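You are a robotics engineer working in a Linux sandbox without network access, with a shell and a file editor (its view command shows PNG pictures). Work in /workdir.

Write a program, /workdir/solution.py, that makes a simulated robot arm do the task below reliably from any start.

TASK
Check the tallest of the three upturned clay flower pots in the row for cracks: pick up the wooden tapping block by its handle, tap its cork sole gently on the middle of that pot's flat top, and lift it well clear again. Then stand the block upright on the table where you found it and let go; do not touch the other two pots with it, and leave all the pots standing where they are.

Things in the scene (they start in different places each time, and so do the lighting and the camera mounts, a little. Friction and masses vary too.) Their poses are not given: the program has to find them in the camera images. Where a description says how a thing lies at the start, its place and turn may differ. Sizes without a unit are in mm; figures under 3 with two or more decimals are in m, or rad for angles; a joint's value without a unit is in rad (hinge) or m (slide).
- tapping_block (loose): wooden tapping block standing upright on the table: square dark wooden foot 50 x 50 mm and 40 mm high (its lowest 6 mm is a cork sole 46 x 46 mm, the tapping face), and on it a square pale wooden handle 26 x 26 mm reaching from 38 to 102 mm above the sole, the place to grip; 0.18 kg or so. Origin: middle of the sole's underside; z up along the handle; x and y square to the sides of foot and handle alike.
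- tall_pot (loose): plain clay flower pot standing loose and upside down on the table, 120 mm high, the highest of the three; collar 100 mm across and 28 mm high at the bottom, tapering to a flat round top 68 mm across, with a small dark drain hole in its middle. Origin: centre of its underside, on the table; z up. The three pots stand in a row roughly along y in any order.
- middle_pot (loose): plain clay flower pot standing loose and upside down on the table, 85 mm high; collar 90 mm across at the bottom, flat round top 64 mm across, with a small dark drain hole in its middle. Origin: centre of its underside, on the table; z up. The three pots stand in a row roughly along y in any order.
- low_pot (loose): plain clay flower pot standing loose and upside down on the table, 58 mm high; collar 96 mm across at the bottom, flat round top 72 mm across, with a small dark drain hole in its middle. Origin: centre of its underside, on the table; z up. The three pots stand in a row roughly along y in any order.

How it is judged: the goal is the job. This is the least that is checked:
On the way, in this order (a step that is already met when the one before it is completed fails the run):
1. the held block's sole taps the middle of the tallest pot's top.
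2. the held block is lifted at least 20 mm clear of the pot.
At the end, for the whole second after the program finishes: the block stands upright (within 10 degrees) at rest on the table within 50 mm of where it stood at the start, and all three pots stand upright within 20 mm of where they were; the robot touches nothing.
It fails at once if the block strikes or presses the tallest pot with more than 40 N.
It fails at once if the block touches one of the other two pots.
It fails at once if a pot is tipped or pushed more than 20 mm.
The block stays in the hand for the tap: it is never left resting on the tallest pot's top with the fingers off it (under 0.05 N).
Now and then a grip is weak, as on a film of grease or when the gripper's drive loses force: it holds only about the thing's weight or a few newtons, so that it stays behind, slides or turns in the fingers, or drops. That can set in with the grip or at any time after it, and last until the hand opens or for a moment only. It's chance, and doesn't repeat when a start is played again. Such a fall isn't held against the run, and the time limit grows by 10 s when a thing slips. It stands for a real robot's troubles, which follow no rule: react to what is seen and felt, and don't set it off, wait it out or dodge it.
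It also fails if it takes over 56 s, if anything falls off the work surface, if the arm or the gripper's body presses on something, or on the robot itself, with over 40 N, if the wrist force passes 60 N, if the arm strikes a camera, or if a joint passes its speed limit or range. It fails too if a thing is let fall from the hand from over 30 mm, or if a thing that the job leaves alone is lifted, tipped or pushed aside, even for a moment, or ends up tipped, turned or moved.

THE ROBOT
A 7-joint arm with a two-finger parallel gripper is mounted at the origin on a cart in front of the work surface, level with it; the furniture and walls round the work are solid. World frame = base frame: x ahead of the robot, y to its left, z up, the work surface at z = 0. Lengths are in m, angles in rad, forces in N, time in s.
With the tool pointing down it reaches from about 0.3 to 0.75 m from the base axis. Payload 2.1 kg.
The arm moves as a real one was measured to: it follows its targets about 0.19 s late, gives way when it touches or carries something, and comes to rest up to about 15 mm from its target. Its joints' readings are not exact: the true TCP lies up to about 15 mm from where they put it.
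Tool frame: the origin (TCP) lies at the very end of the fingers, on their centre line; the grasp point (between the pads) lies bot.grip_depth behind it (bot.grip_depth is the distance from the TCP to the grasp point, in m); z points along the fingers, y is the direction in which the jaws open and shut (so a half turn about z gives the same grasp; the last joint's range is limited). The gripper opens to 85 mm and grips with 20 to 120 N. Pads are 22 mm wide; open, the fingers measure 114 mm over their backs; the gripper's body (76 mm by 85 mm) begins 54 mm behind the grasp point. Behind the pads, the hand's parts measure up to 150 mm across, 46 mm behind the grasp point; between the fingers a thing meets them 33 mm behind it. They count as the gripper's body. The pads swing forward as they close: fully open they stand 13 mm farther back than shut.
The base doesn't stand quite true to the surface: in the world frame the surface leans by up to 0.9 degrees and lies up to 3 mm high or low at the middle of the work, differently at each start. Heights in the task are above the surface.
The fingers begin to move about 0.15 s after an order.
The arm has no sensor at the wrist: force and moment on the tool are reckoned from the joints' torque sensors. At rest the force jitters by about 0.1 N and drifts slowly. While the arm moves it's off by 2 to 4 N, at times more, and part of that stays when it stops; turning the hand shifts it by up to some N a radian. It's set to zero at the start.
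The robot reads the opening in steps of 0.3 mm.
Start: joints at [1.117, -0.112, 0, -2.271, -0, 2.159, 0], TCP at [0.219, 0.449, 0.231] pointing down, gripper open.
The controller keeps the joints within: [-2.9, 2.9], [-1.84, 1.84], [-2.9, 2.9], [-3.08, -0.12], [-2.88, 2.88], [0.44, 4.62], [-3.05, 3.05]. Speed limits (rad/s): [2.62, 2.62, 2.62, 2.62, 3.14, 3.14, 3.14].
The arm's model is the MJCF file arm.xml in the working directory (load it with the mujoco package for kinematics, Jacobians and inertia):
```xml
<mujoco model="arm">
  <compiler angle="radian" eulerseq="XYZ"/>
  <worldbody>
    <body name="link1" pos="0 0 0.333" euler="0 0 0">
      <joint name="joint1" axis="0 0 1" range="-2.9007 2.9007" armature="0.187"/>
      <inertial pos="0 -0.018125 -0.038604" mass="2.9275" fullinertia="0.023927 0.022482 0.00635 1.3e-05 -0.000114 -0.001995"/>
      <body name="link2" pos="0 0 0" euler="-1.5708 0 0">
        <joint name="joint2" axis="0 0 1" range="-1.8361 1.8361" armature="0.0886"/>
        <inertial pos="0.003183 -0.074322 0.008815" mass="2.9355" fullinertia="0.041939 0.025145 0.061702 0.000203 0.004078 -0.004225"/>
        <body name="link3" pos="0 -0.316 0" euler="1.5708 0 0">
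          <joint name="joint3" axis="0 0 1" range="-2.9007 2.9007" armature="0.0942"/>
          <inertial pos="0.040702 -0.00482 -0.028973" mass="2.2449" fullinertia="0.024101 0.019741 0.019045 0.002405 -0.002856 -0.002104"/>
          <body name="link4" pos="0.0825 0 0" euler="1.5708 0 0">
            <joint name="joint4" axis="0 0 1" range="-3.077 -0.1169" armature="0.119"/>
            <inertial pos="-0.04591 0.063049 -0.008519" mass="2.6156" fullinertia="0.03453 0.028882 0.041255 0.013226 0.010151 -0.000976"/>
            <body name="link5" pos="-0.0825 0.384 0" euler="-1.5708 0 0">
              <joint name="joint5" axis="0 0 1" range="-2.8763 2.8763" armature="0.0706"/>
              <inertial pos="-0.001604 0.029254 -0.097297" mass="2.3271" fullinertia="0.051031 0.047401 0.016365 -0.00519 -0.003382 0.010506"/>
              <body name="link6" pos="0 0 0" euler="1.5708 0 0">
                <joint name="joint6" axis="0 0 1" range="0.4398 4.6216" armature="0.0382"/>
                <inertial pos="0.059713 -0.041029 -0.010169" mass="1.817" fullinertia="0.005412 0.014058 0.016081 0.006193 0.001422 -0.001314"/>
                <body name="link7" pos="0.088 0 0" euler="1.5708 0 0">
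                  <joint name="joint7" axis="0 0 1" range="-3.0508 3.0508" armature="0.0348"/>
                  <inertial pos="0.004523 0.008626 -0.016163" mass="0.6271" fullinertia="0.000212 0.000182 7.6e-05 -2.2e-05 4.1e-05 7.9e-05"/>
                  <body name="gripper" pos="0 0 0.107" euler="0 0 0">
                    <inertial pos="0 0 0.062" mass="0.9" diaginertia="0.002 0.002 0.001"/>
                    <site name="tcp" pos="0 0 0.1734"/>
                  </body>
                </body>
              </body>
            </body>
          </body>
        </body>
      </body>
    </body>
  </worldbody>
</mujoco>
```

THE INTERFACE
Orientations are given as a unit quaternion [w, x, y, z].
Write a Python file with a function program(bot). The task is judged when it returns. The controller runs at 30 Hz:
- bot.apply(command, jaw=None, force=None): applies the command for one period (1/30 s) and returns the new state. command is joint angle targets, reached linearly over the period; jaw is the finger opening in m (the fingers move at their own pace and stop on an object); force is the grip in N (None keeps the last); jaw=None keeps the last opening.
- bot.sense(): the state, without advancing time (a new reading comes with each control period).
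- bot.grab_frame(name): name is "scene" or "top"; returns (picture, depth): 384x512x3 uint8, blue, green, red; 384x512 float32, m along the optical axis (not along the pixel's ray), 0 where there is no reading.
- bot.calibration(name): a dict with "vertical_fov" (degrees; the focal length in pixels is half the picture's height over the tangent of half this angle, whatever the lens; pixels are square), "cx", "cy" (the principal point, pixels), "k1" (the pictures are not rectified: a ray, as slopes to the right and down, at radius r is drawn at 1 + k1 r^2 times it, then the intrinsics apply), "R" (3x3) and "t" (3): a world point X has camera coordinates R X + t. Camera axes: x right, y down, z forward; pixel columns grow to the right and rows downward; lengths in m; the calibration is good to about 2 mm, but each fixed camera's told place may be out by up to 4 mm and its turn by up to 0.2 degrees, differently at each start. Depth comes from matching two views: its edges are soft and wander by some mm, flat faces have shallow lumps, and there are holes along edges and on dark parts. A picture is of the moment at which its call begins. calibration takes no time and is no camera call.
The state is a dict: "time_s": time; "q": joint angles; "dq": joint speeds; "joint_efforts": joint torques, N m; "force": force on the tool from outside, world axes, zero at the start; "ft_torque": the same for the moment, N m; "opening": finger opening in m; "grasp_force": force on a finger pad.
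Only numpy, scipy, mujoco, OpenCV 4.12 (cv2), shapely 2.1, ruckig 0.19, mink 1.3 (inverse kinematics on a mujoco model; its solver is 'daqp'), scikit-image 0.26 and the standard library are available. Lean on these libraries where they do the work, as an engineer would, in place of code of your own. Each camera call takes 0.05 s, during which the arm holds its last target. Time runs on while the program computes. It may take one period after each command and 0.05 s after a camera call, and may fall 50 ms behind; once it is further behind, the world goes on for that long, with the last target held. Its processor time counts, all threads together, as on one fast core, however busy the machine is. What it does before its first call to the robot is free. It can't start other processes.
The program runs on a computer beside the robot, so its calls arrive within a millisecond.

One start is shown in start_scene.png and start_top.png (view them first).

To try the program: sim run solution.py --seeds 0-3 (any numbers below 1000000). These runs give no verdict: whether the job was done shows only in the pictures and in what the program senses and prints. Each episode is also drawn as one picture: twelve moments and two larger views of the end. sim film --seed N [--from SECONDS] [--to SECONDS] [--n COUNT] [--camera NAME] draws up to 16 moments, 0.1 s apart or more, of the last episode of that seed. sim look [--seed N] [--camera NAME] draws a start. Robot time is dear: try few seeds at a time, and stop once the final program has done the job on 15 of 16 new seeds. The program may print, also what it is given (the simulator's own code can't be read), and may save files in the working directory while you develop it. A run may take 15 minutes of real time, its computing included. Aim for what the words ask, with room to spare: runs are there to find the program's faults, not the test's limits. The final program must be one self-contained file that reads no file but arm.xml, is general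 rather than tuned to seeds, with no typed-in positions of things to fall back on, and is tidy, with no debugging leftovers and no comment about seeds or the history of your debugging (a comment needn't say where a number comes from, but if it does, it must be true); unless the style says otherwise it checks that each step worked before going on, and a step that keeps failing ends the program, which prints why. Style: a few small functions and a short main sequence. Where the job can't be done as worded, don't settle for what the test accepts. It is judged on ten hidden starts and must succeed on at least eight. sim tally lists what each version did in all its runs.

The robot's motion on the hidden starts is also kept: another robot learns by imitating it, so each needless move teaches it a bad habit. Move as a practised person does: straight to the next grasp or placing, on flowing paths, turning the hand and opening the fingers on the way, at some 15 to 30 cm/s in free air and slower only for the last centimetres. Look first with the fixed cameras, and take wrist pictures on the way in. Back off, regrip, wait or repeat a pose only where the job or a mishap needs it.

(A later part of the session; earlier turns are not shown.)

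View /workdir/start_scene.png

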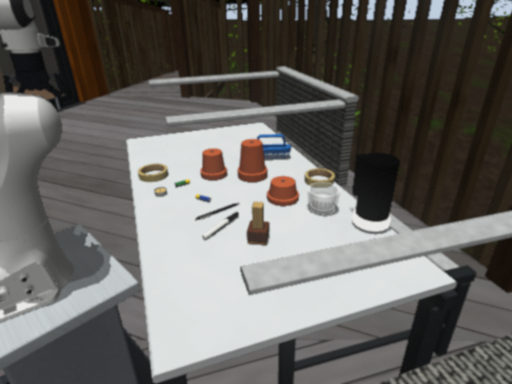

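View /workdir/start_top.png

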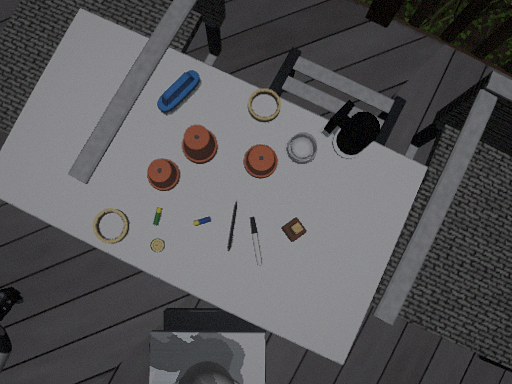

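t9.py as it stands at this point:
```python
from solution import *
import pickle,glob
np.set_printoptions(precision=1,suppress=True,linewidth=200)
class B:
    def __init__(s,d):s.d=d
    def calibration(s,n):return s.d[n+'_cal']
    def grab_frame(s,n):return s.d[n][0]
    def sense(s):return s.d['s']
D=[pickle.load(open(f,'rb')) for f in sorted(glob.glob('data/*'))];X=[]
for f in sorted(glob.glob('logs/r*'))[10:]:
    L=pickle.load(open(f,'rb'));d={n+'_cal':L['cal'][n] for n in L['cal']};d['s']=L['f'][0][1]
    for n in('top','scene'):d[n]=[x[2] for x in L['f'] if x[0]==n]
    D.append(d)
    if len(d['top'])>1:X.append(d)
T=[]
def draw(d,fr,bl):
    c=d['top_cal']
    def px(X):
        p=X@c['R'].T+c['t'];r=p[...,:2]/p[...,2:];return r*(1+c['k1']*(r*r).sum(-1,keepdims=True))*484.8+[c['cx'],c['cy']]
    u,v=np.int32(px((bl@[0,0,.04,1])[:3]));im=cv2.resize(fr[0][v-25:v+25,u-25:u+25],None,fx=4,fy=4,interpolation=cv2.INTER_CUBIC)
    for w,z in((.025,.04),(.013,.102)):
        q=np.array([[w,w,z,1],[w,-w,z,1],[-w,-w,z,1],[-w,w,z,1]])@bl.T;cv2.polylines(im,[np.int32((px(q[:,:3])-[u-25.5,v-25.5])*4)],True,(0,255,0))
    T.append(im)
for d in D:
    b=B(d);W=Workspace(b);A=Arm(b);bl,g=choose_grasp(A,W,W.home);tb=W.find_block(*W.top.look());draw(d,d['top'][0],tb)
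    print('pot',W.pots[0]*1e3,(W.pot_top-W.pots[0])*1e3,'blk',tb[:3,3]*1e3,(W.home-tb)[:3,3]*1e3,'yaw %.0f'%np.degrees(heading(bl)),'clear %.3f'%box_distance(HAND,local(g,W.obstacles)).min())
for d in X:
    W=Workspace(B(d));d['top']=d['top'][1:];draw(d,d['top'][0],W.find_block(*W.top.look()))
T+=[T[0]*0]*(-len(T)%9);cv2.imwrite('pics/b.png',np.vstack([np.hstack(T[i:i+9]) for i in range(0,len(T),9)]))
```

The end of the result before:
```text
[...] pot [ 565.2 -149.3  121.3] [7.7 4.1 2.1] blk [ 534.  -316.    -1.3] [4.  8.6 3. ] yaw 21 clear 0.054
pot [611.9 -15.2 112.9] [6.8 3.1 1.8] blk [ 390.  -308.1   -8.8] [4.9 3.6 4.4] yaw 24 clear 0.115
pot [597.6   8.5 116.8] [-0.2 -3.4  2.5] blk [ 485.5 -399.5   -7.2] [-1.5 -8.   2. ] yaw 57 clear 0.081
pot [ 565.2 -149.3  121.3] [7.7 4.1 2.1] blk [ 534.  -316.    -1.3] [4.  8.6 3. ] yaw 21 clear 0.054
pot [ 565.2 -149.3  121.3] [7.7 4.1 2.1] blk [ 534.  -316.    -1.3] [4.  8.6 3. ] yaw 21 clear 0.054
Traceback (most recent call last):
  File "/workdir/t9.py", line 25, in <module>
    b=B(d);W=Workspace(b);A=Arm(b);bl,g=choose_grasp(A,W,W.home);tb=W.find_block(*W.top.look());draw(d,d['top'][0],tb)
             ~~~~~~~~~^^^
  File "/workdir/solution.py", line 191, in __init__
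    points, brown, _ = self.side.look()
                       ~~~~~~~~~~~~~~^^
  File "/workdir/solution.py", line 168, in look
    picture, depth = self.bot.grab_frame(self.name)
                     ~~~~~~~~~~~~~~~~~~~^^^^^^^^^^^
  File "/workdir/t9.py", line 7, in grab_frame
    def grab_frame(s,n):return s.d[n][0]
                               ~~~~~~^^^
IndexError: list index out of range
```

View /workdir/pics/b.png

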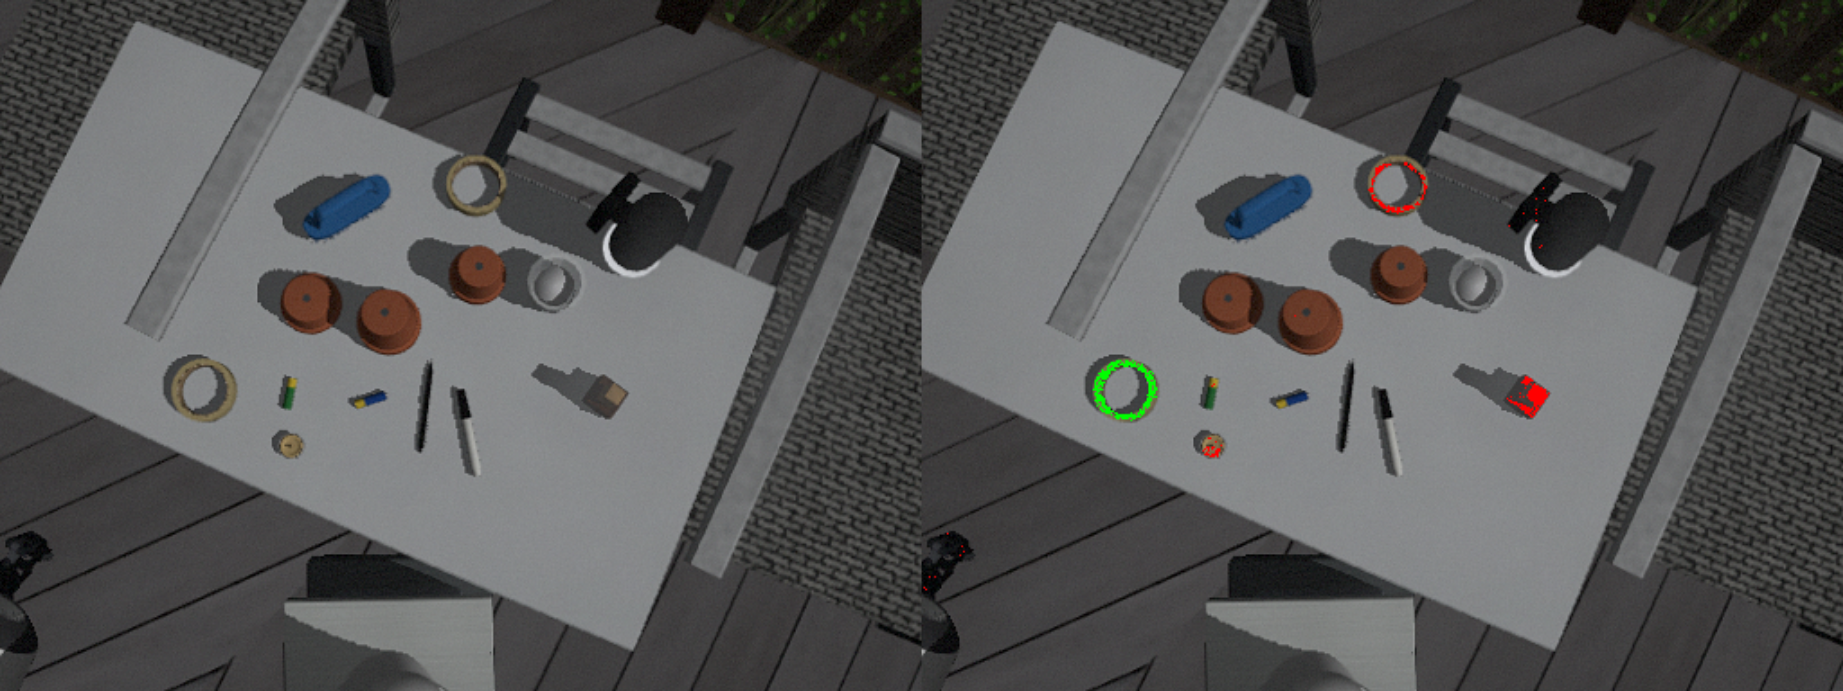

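```bash
cd /workdir; sed -i "s/^    D.append(d)/    d['scene']=d['scene'] or D[0]['scene'];D.append(d)/" t9.py; OMP_NUM_THREADS=1 python3 t9.py | tail -7
```

View /workdir/pics/b.png

```text
pot [ 565.2 -149.3  121.3] [7.7 4.1 2.1] blk [ 534.  -316.    -1.3] [4.  8.6 3. ] yaw 21 clear 0.054
pot [568.5 -13.8 123.1] [0. 0. 0.] blk [ 452.7 -345.5    4.4] [-12.1  40.   22.5] yaw 48 clear 0.117
pot [ 665.  -121.9  119.7] [-1.1 -2.3  6.9] blk [ 402.8 -248.     3.5] [-1.2 -2.6  6.9] yaw 38 clear 0.096
pot [625.8 -10.  119. ] [3.6 3.1 3.6] blk [ 520.8 -319.6   -1. ] [-3.4  3.7  4.5] yaw 14 clear 0.073
pot [ 582.4 -122.1  118.4] [ 0.7 -1.1 -3.7] blk [ 460.4 -398.4    0.4] [-2.9  2.8 -1.3] yaw -13 clear 0.063
pot [597.5  -2.2 117.1] [ 5.4 -0.2 -2.7] blk [ 399.5 -240.9   -7.1] [ 1.  -1.8 -0.3] yaw 20 clear 0.059
pot [582.4 -88.8 110.2] [ 4.2 -1.5  5.9] blk [ 517.9 -324.1   -7. ] [-1.9  2.7  7.3] yaw 8 clear 0.072
```

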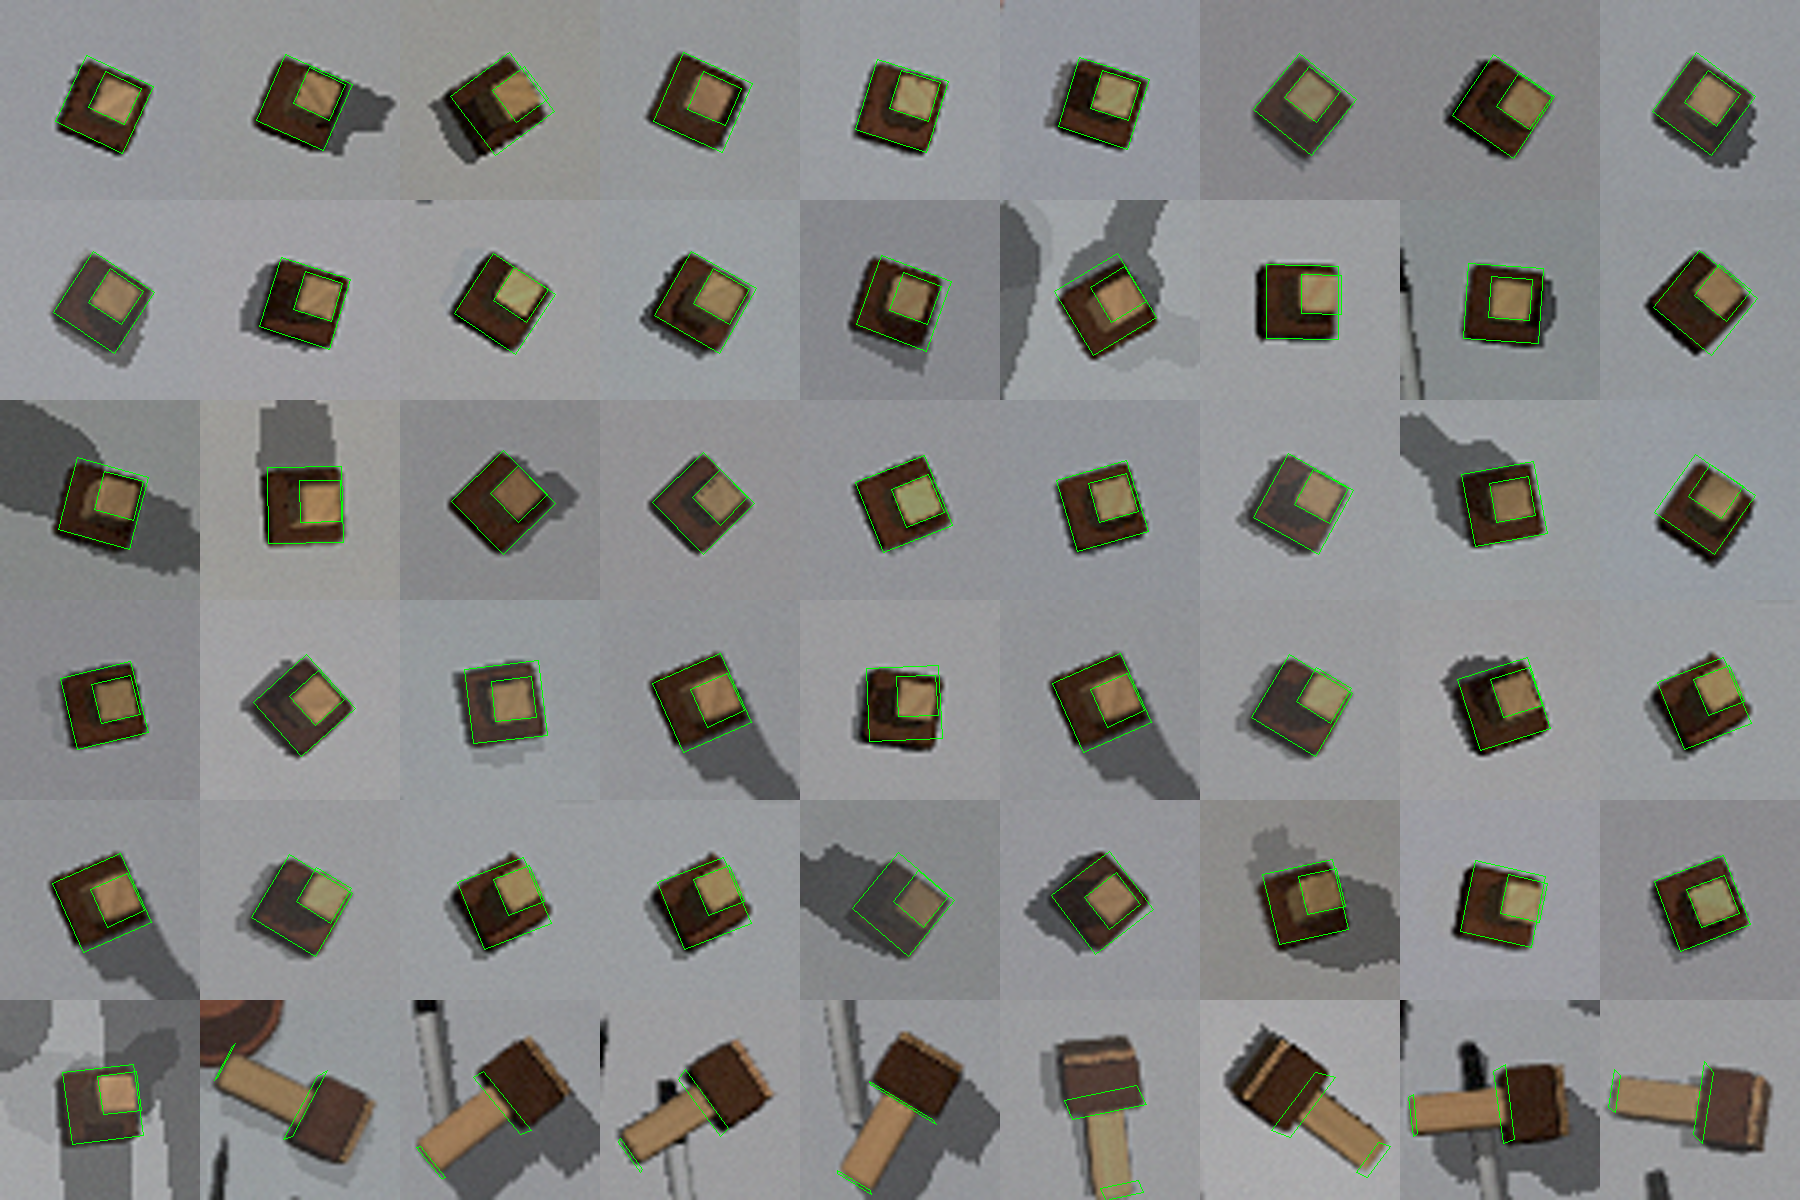

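```bash
cd /workdir; sed -n '1,50p;275,640p' solution.py; awk 'length>105' solution.py; wc -l solution.py
```

```bash
cd /workdir; sim run solution.py --seeds 200-207
```

```text
"""Tap the tallest of three upturned flower pots with a wooden block, then put the block back.

The top camera finds the pots and the block. The scene camera, which can see under the arm,
measures hand, block and pot against each other, so that errors of the joint readings and of
the camera's place drop out. Poses are 4x4 matrices in the world frame; lengths are in m.
"""
from collections import deque
from itertools import product

import cv2
import mink
import mujoco
import numpy as np
import ruckig
from scipy.interpolate import BSpline
from scipy.optimize import least_squares
from scipy.spatial import cKDTree
from scipy.spatial.transform import Rotation

DT = 1 / 30
UP = np.array([0.0, 0.0, 1.0])

POT_HEIGHTS = (0.120, 0.085, 0.058)
POT_RADIUS = 0.050
BLOCK_HEIGHT = 0.102
HANDLE_WIDTH = 0.026
# Boxes as (centre, half size): the block's foot and handle, and the hand in the tool frame.
BLOCK = (((0, 0, 0.020), (0.025, 0.025, 0.020)), ((0, 0, 0.070), (0.013, 0.013, 0.032)))
HAND = (((0, 0, -0.025), (0.012, 0.046, 0.025)), ((0, 0, -0.080), (0.020, 0.075, 0.030)),
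        ((0, 0, -0.125), (0.040, 0.043, 0.052)), ((0, 0, -0.270), (0.080, 0.080, 0.090)))
FLANGE_Z = -0.1734       # where the dark gripper meets the pale wrist, in the tool frame
COUPLING_RADIUS = 0.0375  # the gripper's round base

TIP_HEIGHT = 0.062       # fingertips above the sole when gripping
SLANTS = (0.8, 1.1)      # leans of the hand that keep it off the table as a block is stood up
OPEN = 0.062
GRIP_FORCE, MAX_GRIP_FORCE = 60.0, 120.0
TOUCH_FORCE = 4.5
BUMP_FORCE = 25.0
MAX_SLIDE, MAX_TURN = 0.009, 0.15
TEST_LIFT = 0.016
NEARLY_DOWN = 0.012
HOVER = 0.045            # more than the block can slide without leaving the fingers
TRAVEL_SPEED, NEAR_SPEED, LIFT_SPEED, TOUCH_SPEED = 0.28, 0.10, 0.06, 0.025
TURN_SPEED, JOINT_SPEED = 1.0, 1.8
LOOKOUT = (0.36, 0.20, 0.32)  # with the TCP here the arm leaves the top camera's view free
TIGHTEST_ELBOW = -2.94
ATTEMPTS = 6


        if turned is not None and np.linalg.norm(turn_between(expected, turned)) > MAX_TURN:
            if straight is None or misfit(points, turned) < 0.8 * misfit(points, straight):
                return turned
        return expected if straight is None else straight

    def hand_error(self, hand):
        """Where the hand is seen, less where the joint readings put it (`hand`)."""
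        points, _, value = self.side.look()
        inside = local(hand, points)
        along = inside[:, 2] - FLANGE_Z
        near = coupling_distance(inside) < 0.03
        seen = fit(coupling_distance, points[near & (along > 0.012) & (along < 0.038)],
                   hand, (0.015, 0.015, 0))
        if seen is None:
            return np.zeros(3)
        band = (coupling_distance(local(seen, points)) < 0.012) & (np.abs(along) < 0.025)
        pale = value > np.percentile(value[band], (10, 90)).mean()
        wrist_rim = np.percentile(along[band & pale], 94)
        return seen[:3, 3] - hand[:3, 3] + np.clip(wrist_rim, -0.01, 0.01) * hand[:3, 2]


# ---------------------------------------------------------------- moving

class Path:
    """A smooth curve between two poses that rounds the `via` corners and turns on the way."""

    def __init__(self, start, goal, via=()):
        corners = np.array([start[:3, 3], *via, goal[:3, 3]])
        degree = min(2, len(corners) - 1)
        knots = np.r_[[0] * degree, np.linspace(0, 1, len(corners) - degree + 1), [1] * degree]
        self.points = BSpline(knots, corners, degree)(np.linspace(0, 1, 200))
        self.arc = np.r_[0, np.cumsum(np.linalg.norm(np.diff(self.points, axis=0), axis=1))]
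        self.length = max(self.arc[-1], 1e-6)
        self.start, self.turn = start, turn_between(start, goal)

    def at(self, share):
        share = np.clip(share, 0, 1)
        T = pose(rotvec=self.turn * share ** 2 * (3 - 2 * share)) @ self.start
        T[:3, 3] = [np.interp(share * self.length, self.arc, axis) for axis in self.points.T]
        return T


def timing(length, start_speed, top_speed, end_speed):
    """(distance, speed) for each period of a jerk-limited move along a path."""
    request, profile = ruckig.InputParameter(1), ruckig.Trajectory(1)
    request.current_position, request.target_position = [0.0], [length]
    request.current_velocity, request.target_velocity = [start_speed], [end_speed]
    request.max_velocity, request.max_acceleration, request.max_jerk = [top_speed], [0.6], [4.0]
    ruckig.Ruckig(1).calculate(request, profile)
    times = np.linspace(0, profile.duration, max(1, round(profile.duration / DT)) + 1)[1:]
    return [(s[0], abs(v[0])) for s, v, _ in map(profile.at_time, times)]


class Arm:
    """Cartesian moves. `target` is the TCP's commanded pose, `grip` the held block's pose in it."""

    def __init__(self, bot):
        self.bot, self.state = bot, bot.sense()
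        self.model = mujoco.MjModel.from_xml_path("arm.xml")
        self.config = mink.Configuration(self.model)
        self.reach = mink.FrameTask("tcp", "site", position_cost=1.0, orientation_cost=0.3)
        self.posture = mink.PostureTask(self.model, cost=np.array([0, 0, 0.02, 0, 0, 0, 0]), gain=0.05)
        self.posture.set_target(np.zeros(7))
        self.limits = [mink.ConfigurationLimit(self.model, min_distance_from_limits=0.08)]
        self.q, self.clock = self.state["q"].copy(), self.state["time_s"]
        self.target, self.speed, self.grip = self.forward(self.q), 0.0, None
        self.sent, self.expected, self.trim = deque([self.q] * 4, 4), self.q.copy(), np.zeros(7)

    def forward(self, q):
        self.config.update(q)
        return self.config.get_transform_frame_to_world("tcp", "site").as_matrix()

    def inverse(self, goal, q, iterations):
        self.config.update(q)
        self.reach.set_target(mink.SE3.from_matrix(goal))
        for _ in range(iterations):
            step = mink.solve_ik(self.config, [self.reach, self.posture], 1.0, "daqp",
                                 damping=1e-5, limits=self.limits)
            self.config.integrate_inplace(step / max(1, np.abs(step).max() / 0.3), 1.0)
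        return self.config.q

    def hand(self):
        return self.forward(self.state["q"])

    def can_hold(self, q, target, margin=0.0):
        """Whether these joint angles reach the pose without folding the arm onto itself."""
        return np.abs(self.forward(q) - target).max() < 0.02 and q[3] > TIGHTEST_ELBOW + margin

    def effort(self, poses):
        """Joint travel through a row of poses; infinite if the arm cannot follow them."""
        q = self.q
        for target in poses:
            q = self.inverse(target, q, 3)
            if not self.can_hold(q, target, margin=0.04):
                return np.inf
        return np.linalg.norm(q - self.q)

    def step(self, target, **jaw):
        """Advance to a nearby pose in one period, or in more if a joint would be too fast."""
        q = self.inverse(target, self.q, 2)
        if not self.can_hold(q, target):
            raise Failure("the arm cannot follow its path")
        self.target = target
        periods = 1 + int(np.abs(q - self.q).max() / (JOINT_SPEED * DT))
        for self.q in np.linspace(self.q, q, periods + 1)[1:]:
            self.send(**jaw)
        if self.speed <= 1.2 * NEAR_SPEED:  # slow moves trim out what friction and load hold back
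            shortfall = np.clip(self.expected - self.state["q"], -0.04, 0.04)
            self.trim += 3.0 * DT * (shortfall - self.trim)

    def send(self, **jaw):
        """One control period, watching for a collision and for the loss of the block."""
        self.state = self.bot.apply(self.q + self.trim, **jaw)
        self.follow()
        if np.linalg.norm(self.state["force"]) > BUMP_FORCE:
            self.bot.apply(self.state["q"])
            raise Failure("the hand ran into something")
        if self.grip is not None and self.state["opening"] < HANDLE_WIDTH - 0.008:
            raise Lost("the block slipped out of the fingers")

    def follow(self):
        """Advance `expected`, where the lagging joints should be by now, to the present time."""
        while self.clock < self.state["time_s"] - DT / 2:
            self.clock += DT
            self.sent.append(self.q + self.trim)
            self.expected += 0.26 * (self.sent[0] - self.expected)

    def move(self, goal, via=(), speed=TRAVEL_SPEED, end_speed=0.0, until=None, **jaw):
        """Move to a pose; True if cut short by `until()`. With an `end_speed` the next move flows on."""
        path = Path(self.target, goal, via)
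        speed = min(speed, path.length * TURN_SPEED / (1.5 * np.linalg.norm(path.turn) + 1e-9))
        for distance, self.speed in timing(path.length, self.speed, speed, min(end_speed, speed)):
            self.step(path.at(distance / path.length), **jaw)
            if until and until():
                return True
        return False

    def halt(self):
        """End a vertical move at the height the lagging hand has reached."""
        self.speed = 0.0
        self.step(shifted(self.target, (self.hand() - self.target)[2, 3] * UP))

    def settle(self, seconds):
        self.speed = 0.0
        for _ in range(round(seconds / DT)):
            self.step(self.target)

    def set_jaw(self, opening, force, done):
        """Work the fingers until `done(state)`; False if that does not come about."""
        self.speed = 0.0
        for _ in range(round(1.3 / DT)):
            self.send(jaw=opening, force=force)
            if done(self.state):
                return True
        return False


# ---------------------------------------------------------------- the steps of the job

BACK_OFF = pose(-0.075 * UP)  # along the fingers, from the grasp to well clear of the handle


def approach(arm, grasp):
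    """(goal, via) of the curve that swings down to just behind a grasp."""
    hover = grasp @ BACK_OFF
    distance = np.linalg.norm(hover[:3, 3] - arm.target[:3, 3])
    return hover, [hover[:3, 3] + min(0.12, distance / 2) * UP]


def overpass(arm, space, hand):
    """(goal, via) of the arch to just above a pose, bowed towards the base to pass the other pots."""
    level = space.pot_top[2] + HOVER + 0.03 + TIP_HEIGHT
    rise, fall = (np.r_[T[:2, 3], level] for T in (arm.target, hand))
    inward = -np.r_[(rise + fall)[:2], 0] / np.linalg.norm((rise + fall)[:2])
    for bow in np.arange(0, 0.13, 0.02):
        middle = (rise + fall) / 2 + bow * inward
        route = np.vstack([np.linspace(rise, middle, 15), np.linspace(middle, fall, 15)])
        if min(flat_distance(route, top).min() for top in space.pots[1:]) > POT_RADIUS + 0.04:
            break
    return shifted(hand, HOVER * UP), [rise, middle, fall]


def cost(arm, space, hand, route):
    """How awkward a route to a hand pose is; infinite if it is blocked or out of reach."""
    path = Path(arm.target, *route)
    poses = [path.at(share) for share in np.linspace(0.1, 1, 10)] + [hand]
    clearance = min(box_distance(HAND, local(T, space.obstacles)).min() for T in poses[5:])
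    if clearance <= 0:
        return np.inf
    return arm.effort(poses) + 0.5 * np.linalg.norm(path.turn) + 100 * max(0, 0.025 - clearance)


def cheapest(options, what):
    """The best of (cost, option) pairs."""
    price, option = min(options, key=lambda pair: pair[0])
    if np.isinf(price):
        raise Failure(f"there is no free way to {what}")
    return option


def grasps(arm, space, block, leans):
    """(cost, (block, hand)) for grasps on the handle that lean from its axis by these angles.

    The block's pose is turned by quarters so that its y axis lies along the jaws.
    """
    for quarter, lean in product(range(4), leans):
        turned = block @ pose(rotvec=quarter * np.pi / 2 * UP)
        for side in {lean, -lean}:
            hand = turned @ pose(TIP_HEIGHT * UP, (0, side, 0)) @ pose(rotvec=(np.pi, 0, 0))
            if hand[2, 2] < -0.5:
                hand = shifted(hand, max(0, 0.018 - space.height(hand[:3, 3])) * UP)
                yield cost(arm, space, hand, approach(arm, hand)), (turned, hand)


def choose_grasp(arm, space, block):
    """A standing block is taken from above; a fallen one aslant or, failing that, from above."""
    options = list(grasps(arm, space, block, [0.0] if upright(block) else SLANTS))
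    if not upright(block) and all(np.isinf(price) for price, _ in options):
        options += grasps(arm, space, block, [np.pi / 2])
    return cheapest(options, "grasp the block")


def choose_place(arm, space):
    """The pose at its home to set the held block down in.

    A fallen block held aslant is stood up. Held from above it can only be laid down again,
    which is done so that it can next be taken aslant.
    """
    block, home = arm.target @ arm.grip, space.home[:3, 3]
    if block[2, 2] > 0.7:
        return space.standing(home, heading(block))
    options = []
    for yaw in np.arange(12) * np.pi / 6:
        place, later = space.standing(home, yaw), 0.0
        if abs(arm.grip[2, 2]) < 0.25:
            lie = (0, -np.sign(block[2, 0]) * np.pi / 2, 0)
            place = place @ pose(0.025 * UP, lie) @ pose(-0.04 * UP)
            later = min(price for price, _ in grasps(arm, space, place, SLANTS[1:]))
        hand = holding(arm, place)
        options.append((cost(arm, space, hand, overpass(arm, space, hand)) + later, place))
    return cheapest(options, "set the block down")


def check_grip(arm, space):
    """Update the block's pose in the hand from a picture; True if it has stayed firmly in place."""
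    hand = arm.hand()
    expected = hand @ arm.grip
    seen = space.held_block(expected)
    arm.grip = np.linalg.inv(hand) @ seen
    return (expected[2, 3] - seen[2, 3] < MAX_SLIDE
            and np.linalg.norm(turn_between(expected, seen)) < MAX_TURN
            and arm.state["grasp_force"] > GRIP_FORCE / 2)


def lift_off(arm, space):
    """Raise the block by less than the length of the pads; True if it came along."""
    height = arm.hand()[2, 3] + TEST_LIFT
    arm.move(shifted(arm.target, 0.08 * UP), speed=LIFT_SPEED, until=lambda: arm.hand()[2, 3] > height)
    firm = check_grip(arm, space)
    if not firm:
        arm.halt()
    return firm


def gap(arm, block):
    """How far the held block is above this pose."""
    return (arm.hand() @ arm.grip - block)[2, 3]


def holding(arm, block):
    """The hand's pose that puts the held block at this pose."""
    return block @ np.linalg.inv(arm.grip)


def carry(arm, space, block):
    """Carry the block to just above a pose; True if it is still firmly in the hand there."""
    arm.move(*overpass(arm, space, holding(arm, block)), end_speed=0.07)
    return check_grip(arm, space)


def touch_down(arm, block):
    """Lower the held block to a pose; True if it was felt to touch at about that height."""
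    goal, forces = holding(arm, block), deque(maxlen=30)

    def touching():
        forces.append(arm.state["force"][2])
        rise = forces[-1] - np.percentile(forces, 35)
        return rise > (TOUCH_FORCE if gap(arm, block) < NEARLY_DOWN else 2 * TOUCH_FORCE)

    felt = gap(arm, block) > 0.025 and arm.move(shifted(goal, 0.010 * UP), speed=NEAR_SPEED,
                                                end_speed=TOUCH_SPEED, until=touching)
    felt = felt or arm.move(shifted(arm.target, ((goal - arm.target)[2, 3] - 0.018) * UP),
                            speed=TOUCH_SPEED, until=touching)
    arm.halt()
    return felt and gap(arm, block) < NEARLY_DOWN


def let_go(arm):
    """Open the fingers and draw them back off the handle."""
    arm.grip = None
    if not arm.set_jaw(OPEN, GRIP_FORCE, lambda state: state["opening"] > OPEN - 0.012):
        raise Failure("the fingers do not open")
    arm.move(arm.target @ BACK_OFF, speed=0.18)


def pick(arm, space, block):
    """Grip the block's handle and lift it off."""
    block, grasp = choose_grasp(arm, space, block)
    far = np.linalg.norm((grasp @ BACK_OFF - arm.target)[:3, 3]) > 0.05
    arm.move(*approach(arm, grasp), end_speed=NEAR_SPEED if far else 0.0, jaw=OPEN)
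    error = space.hand_error(arm.hand())
    arm.move(shifted(grasp, -error), [grasp[:3, 3] - error - 0.04 * grasp[:3, 2]], speed=NEAR_SPEED)
    arm.settle(0.15)
    gripped = arm.set_jaw(0.0, GRIP_FORCE, lambda state: state["grasp_force"] > 0.8 * GRIP_FORCE)
    if not gripped or abs(arm.state["opening"] - HANDLE_WIDTH) > 0.006:
        raise Lost("the fingers did not close firmly on the handle")
    arm.grip = np.linalg.inv(arm.hand()) @ block
    if not lift_off(arm, space):
        if gap(arm, block) > 0.005:
            touch_down(arm, block)
        raise Lost("the block slid in the fingers as it was lifted")


def tap(arm, space):
    """Tap the tall pot and lift clear; False if the block must first be gripped afresh."""
    on_pot = space.standing(space.pot_top, heading(arm.target @ arm.grip))
    if not carry(arm, space, on_pot):
        print("the block slid in the fingers on the way to the pot")
        return False
    tapped = False
    for _ in range(2):
        if touch_down(arm, on_pot):
            tapped = True
        else:
            check_grip(arm, space)
        lift_off(arm, space)
        if gap(arm, on_pot) > TEST_LIFT / 2:
            return tapped
        print("the block did not lift off the pot; gripping harder")
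        arm.send(force=MAX_GRIP_FORCE)
    raise Lost("the block stayed behind on the pot")


def put_back(arm, space):
    """Set the held block down where it was found and let go; return its pose there."""
    home = choose_place(arm, space)
    carry(arm, space, home)
    if not touch_down(arm, home):
        check_grip(arm, space)
        if gap(arm, home) > NEARLY_DOWN and not touch_down(arm, home):
            raise Failure("the block does not reach the table")
    let_go(arm)
    return home


def locate_block(arm, space, expected):
    """The loose block's pose: checked where it is expected, else sought with the arm aside."""
    points, brown, _ = space.side.look()
    points = space.around_block(points[brown], expected)
    seen = fit(block_distance, points, expected, 0.02, (0.1, 0.1, 0.2))
    if seen is not None and seen[:3, 2] @ expected[:3, 2] > 0.95 and abs((seen - expected)[2, 3]) < 0.01:
        if upright(seen):
            return space.refine_block(points, space.standing(seen[:3, 3], heading(seen)))
        return space.refine_block(points, expected)
    aside = pose(LOOKOUT, (np.pi, 0, 0))
    arm.move(aside, [np.r_[arm.target[:2, 3], LOOKOUT[2]]])
669 solution.py
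```

```text
seed 200: ran (16.03 s)
  peaks (forces smoothed over 0.04 s; joint_speed as a share of its limit): {'wrist_N': 4.9, 'joint_speed': 0.3}
  printed:
    done: the tall pot is tapped and the block is back
seed 201: ran (17.25 s, 0.05 s of it while the program computed)
  peaks (forces smoothed over 0.04 s; joint_speed as a share of its limit): {'wrist_N': 6.17, 'joint_speed': 0.3}
  printed:
    done: the tall pot is tapped and the block is back
seed 202: ran (16.8 s)
  peaks (forces smoothed over 0.04 s; joint_speed as a share of its limit): {'wrist_N': 7.31, 'joint_speed': 0.33}
  printed:
    done: the tall pot is tapped and the block is back
seed 203: ran (16.77 s)
  peaks (forces smoothed over 0.04 s; joint_speed as a share of its limit): {'wrist_N': 5.98, 'joint_speed': 0.32}
  printed:
    done: the tall pot is tapped and the block is back
seed 204: ran (16.93 s)
  peaks (forces smoothed over 0.04 s; joint_speed as a share of its limit): {'wrist_N': 4.99, 'joint_speed': 0.31}
  printed:
    done: the tall pot is tapped and the block is back
seed 205: ran (14.3 s)
  peaks (forces smoothed over 0.04 s; joint_speed as a share of its limit): {'wrist_N': 6.19, 'joint_speed': 0.27}
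  printed:
    done: the tall pot is tapped and the block is back
seed 206: ran (16.7 s)
  peaks (forces smoothed over 0.04 s; joint_speed as a share of its limit): {'wrist_N': 6.25, 'joint_speed': 0.34}
  printed:
    done: the tall pot is tapped and the block is back
seed 207: ran (15.98 s, 0.05 s of it while the program computed)
  peaks (forces smoothed over 0.04 s; joint_speed as a share of its limit): {'wrist_N': 5.71, 'joint_speed': 0.32}
  printed:
    done: the tall pot is tapped and the block is back
seed 200 drawn, picture: /workdir/pics/film_67_200.png
seed 201 drawn, picture: /workdir/pics/film_67_201.png
seed 202 drawn, picture: /workdir/pics/film_67_202.png
seed 203 drawn, picture: /workdir/pics/film_67_203.png
seed 204 drawn, picture: /workdir/pics/film_67_204.png
seed 205 drawn, picture: /workdir/pics/film_67_205.png
seed 206 drawn, picture: /workdir/pics/film_67_206.png
seed 207 drawn, picture: /workdir/pics/film_67_207.png
8 run
```

View /workdir/pics/film_67_201.png

```bash
cd /workdir; sim film --seed 201 --from 8 --to 11 --n 12; cp $(ls -t pics/*.png | head -1) pics/tap.png
```

View /workdir/pics/tap.png

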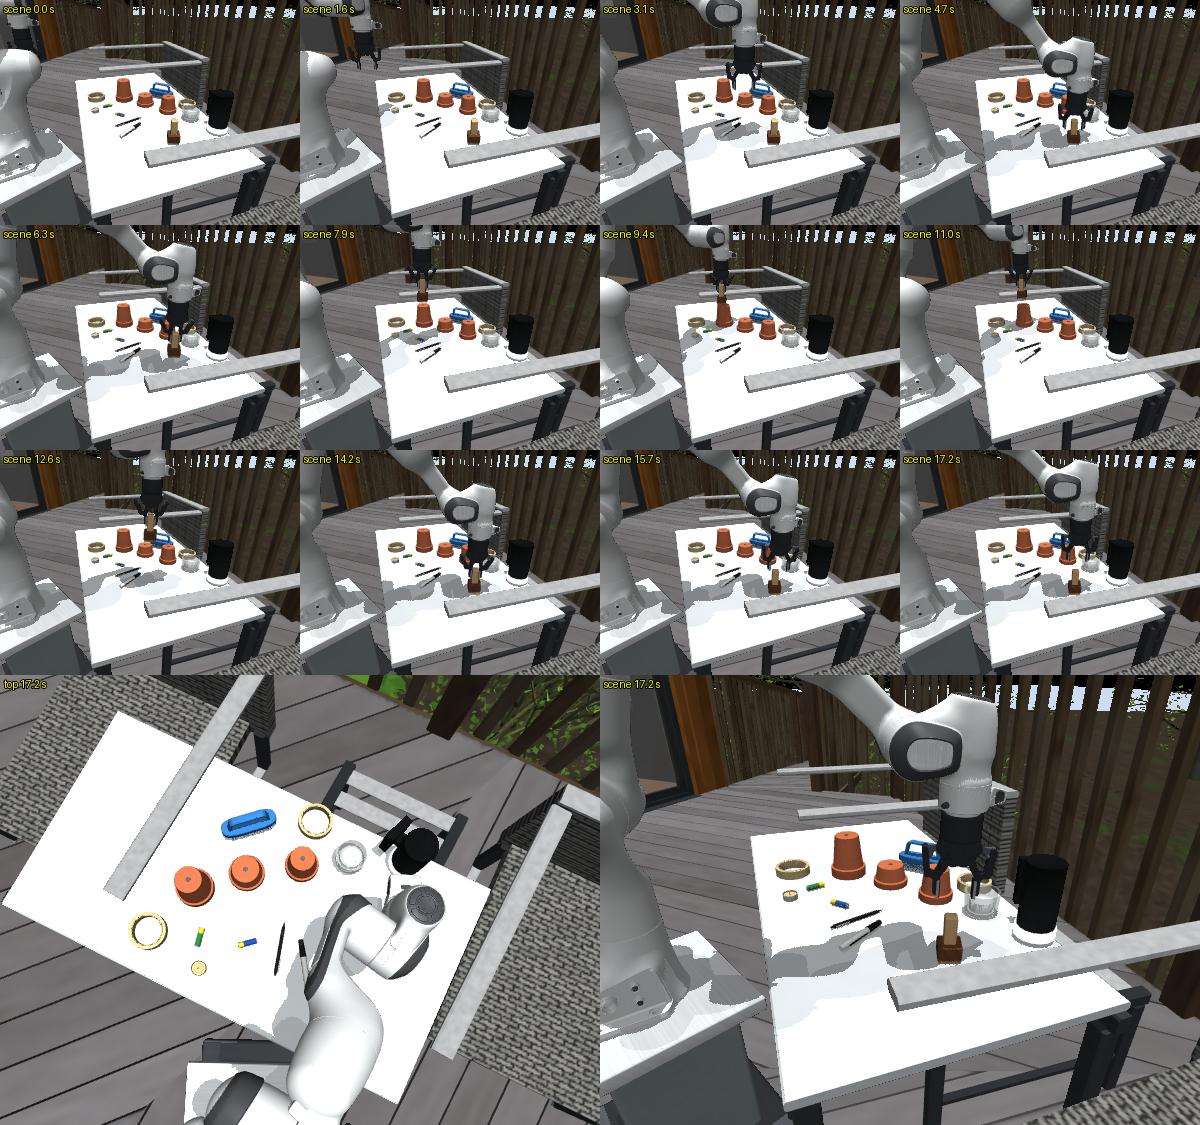

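```text
picture: /workdir/pics/part_0_201.png
```

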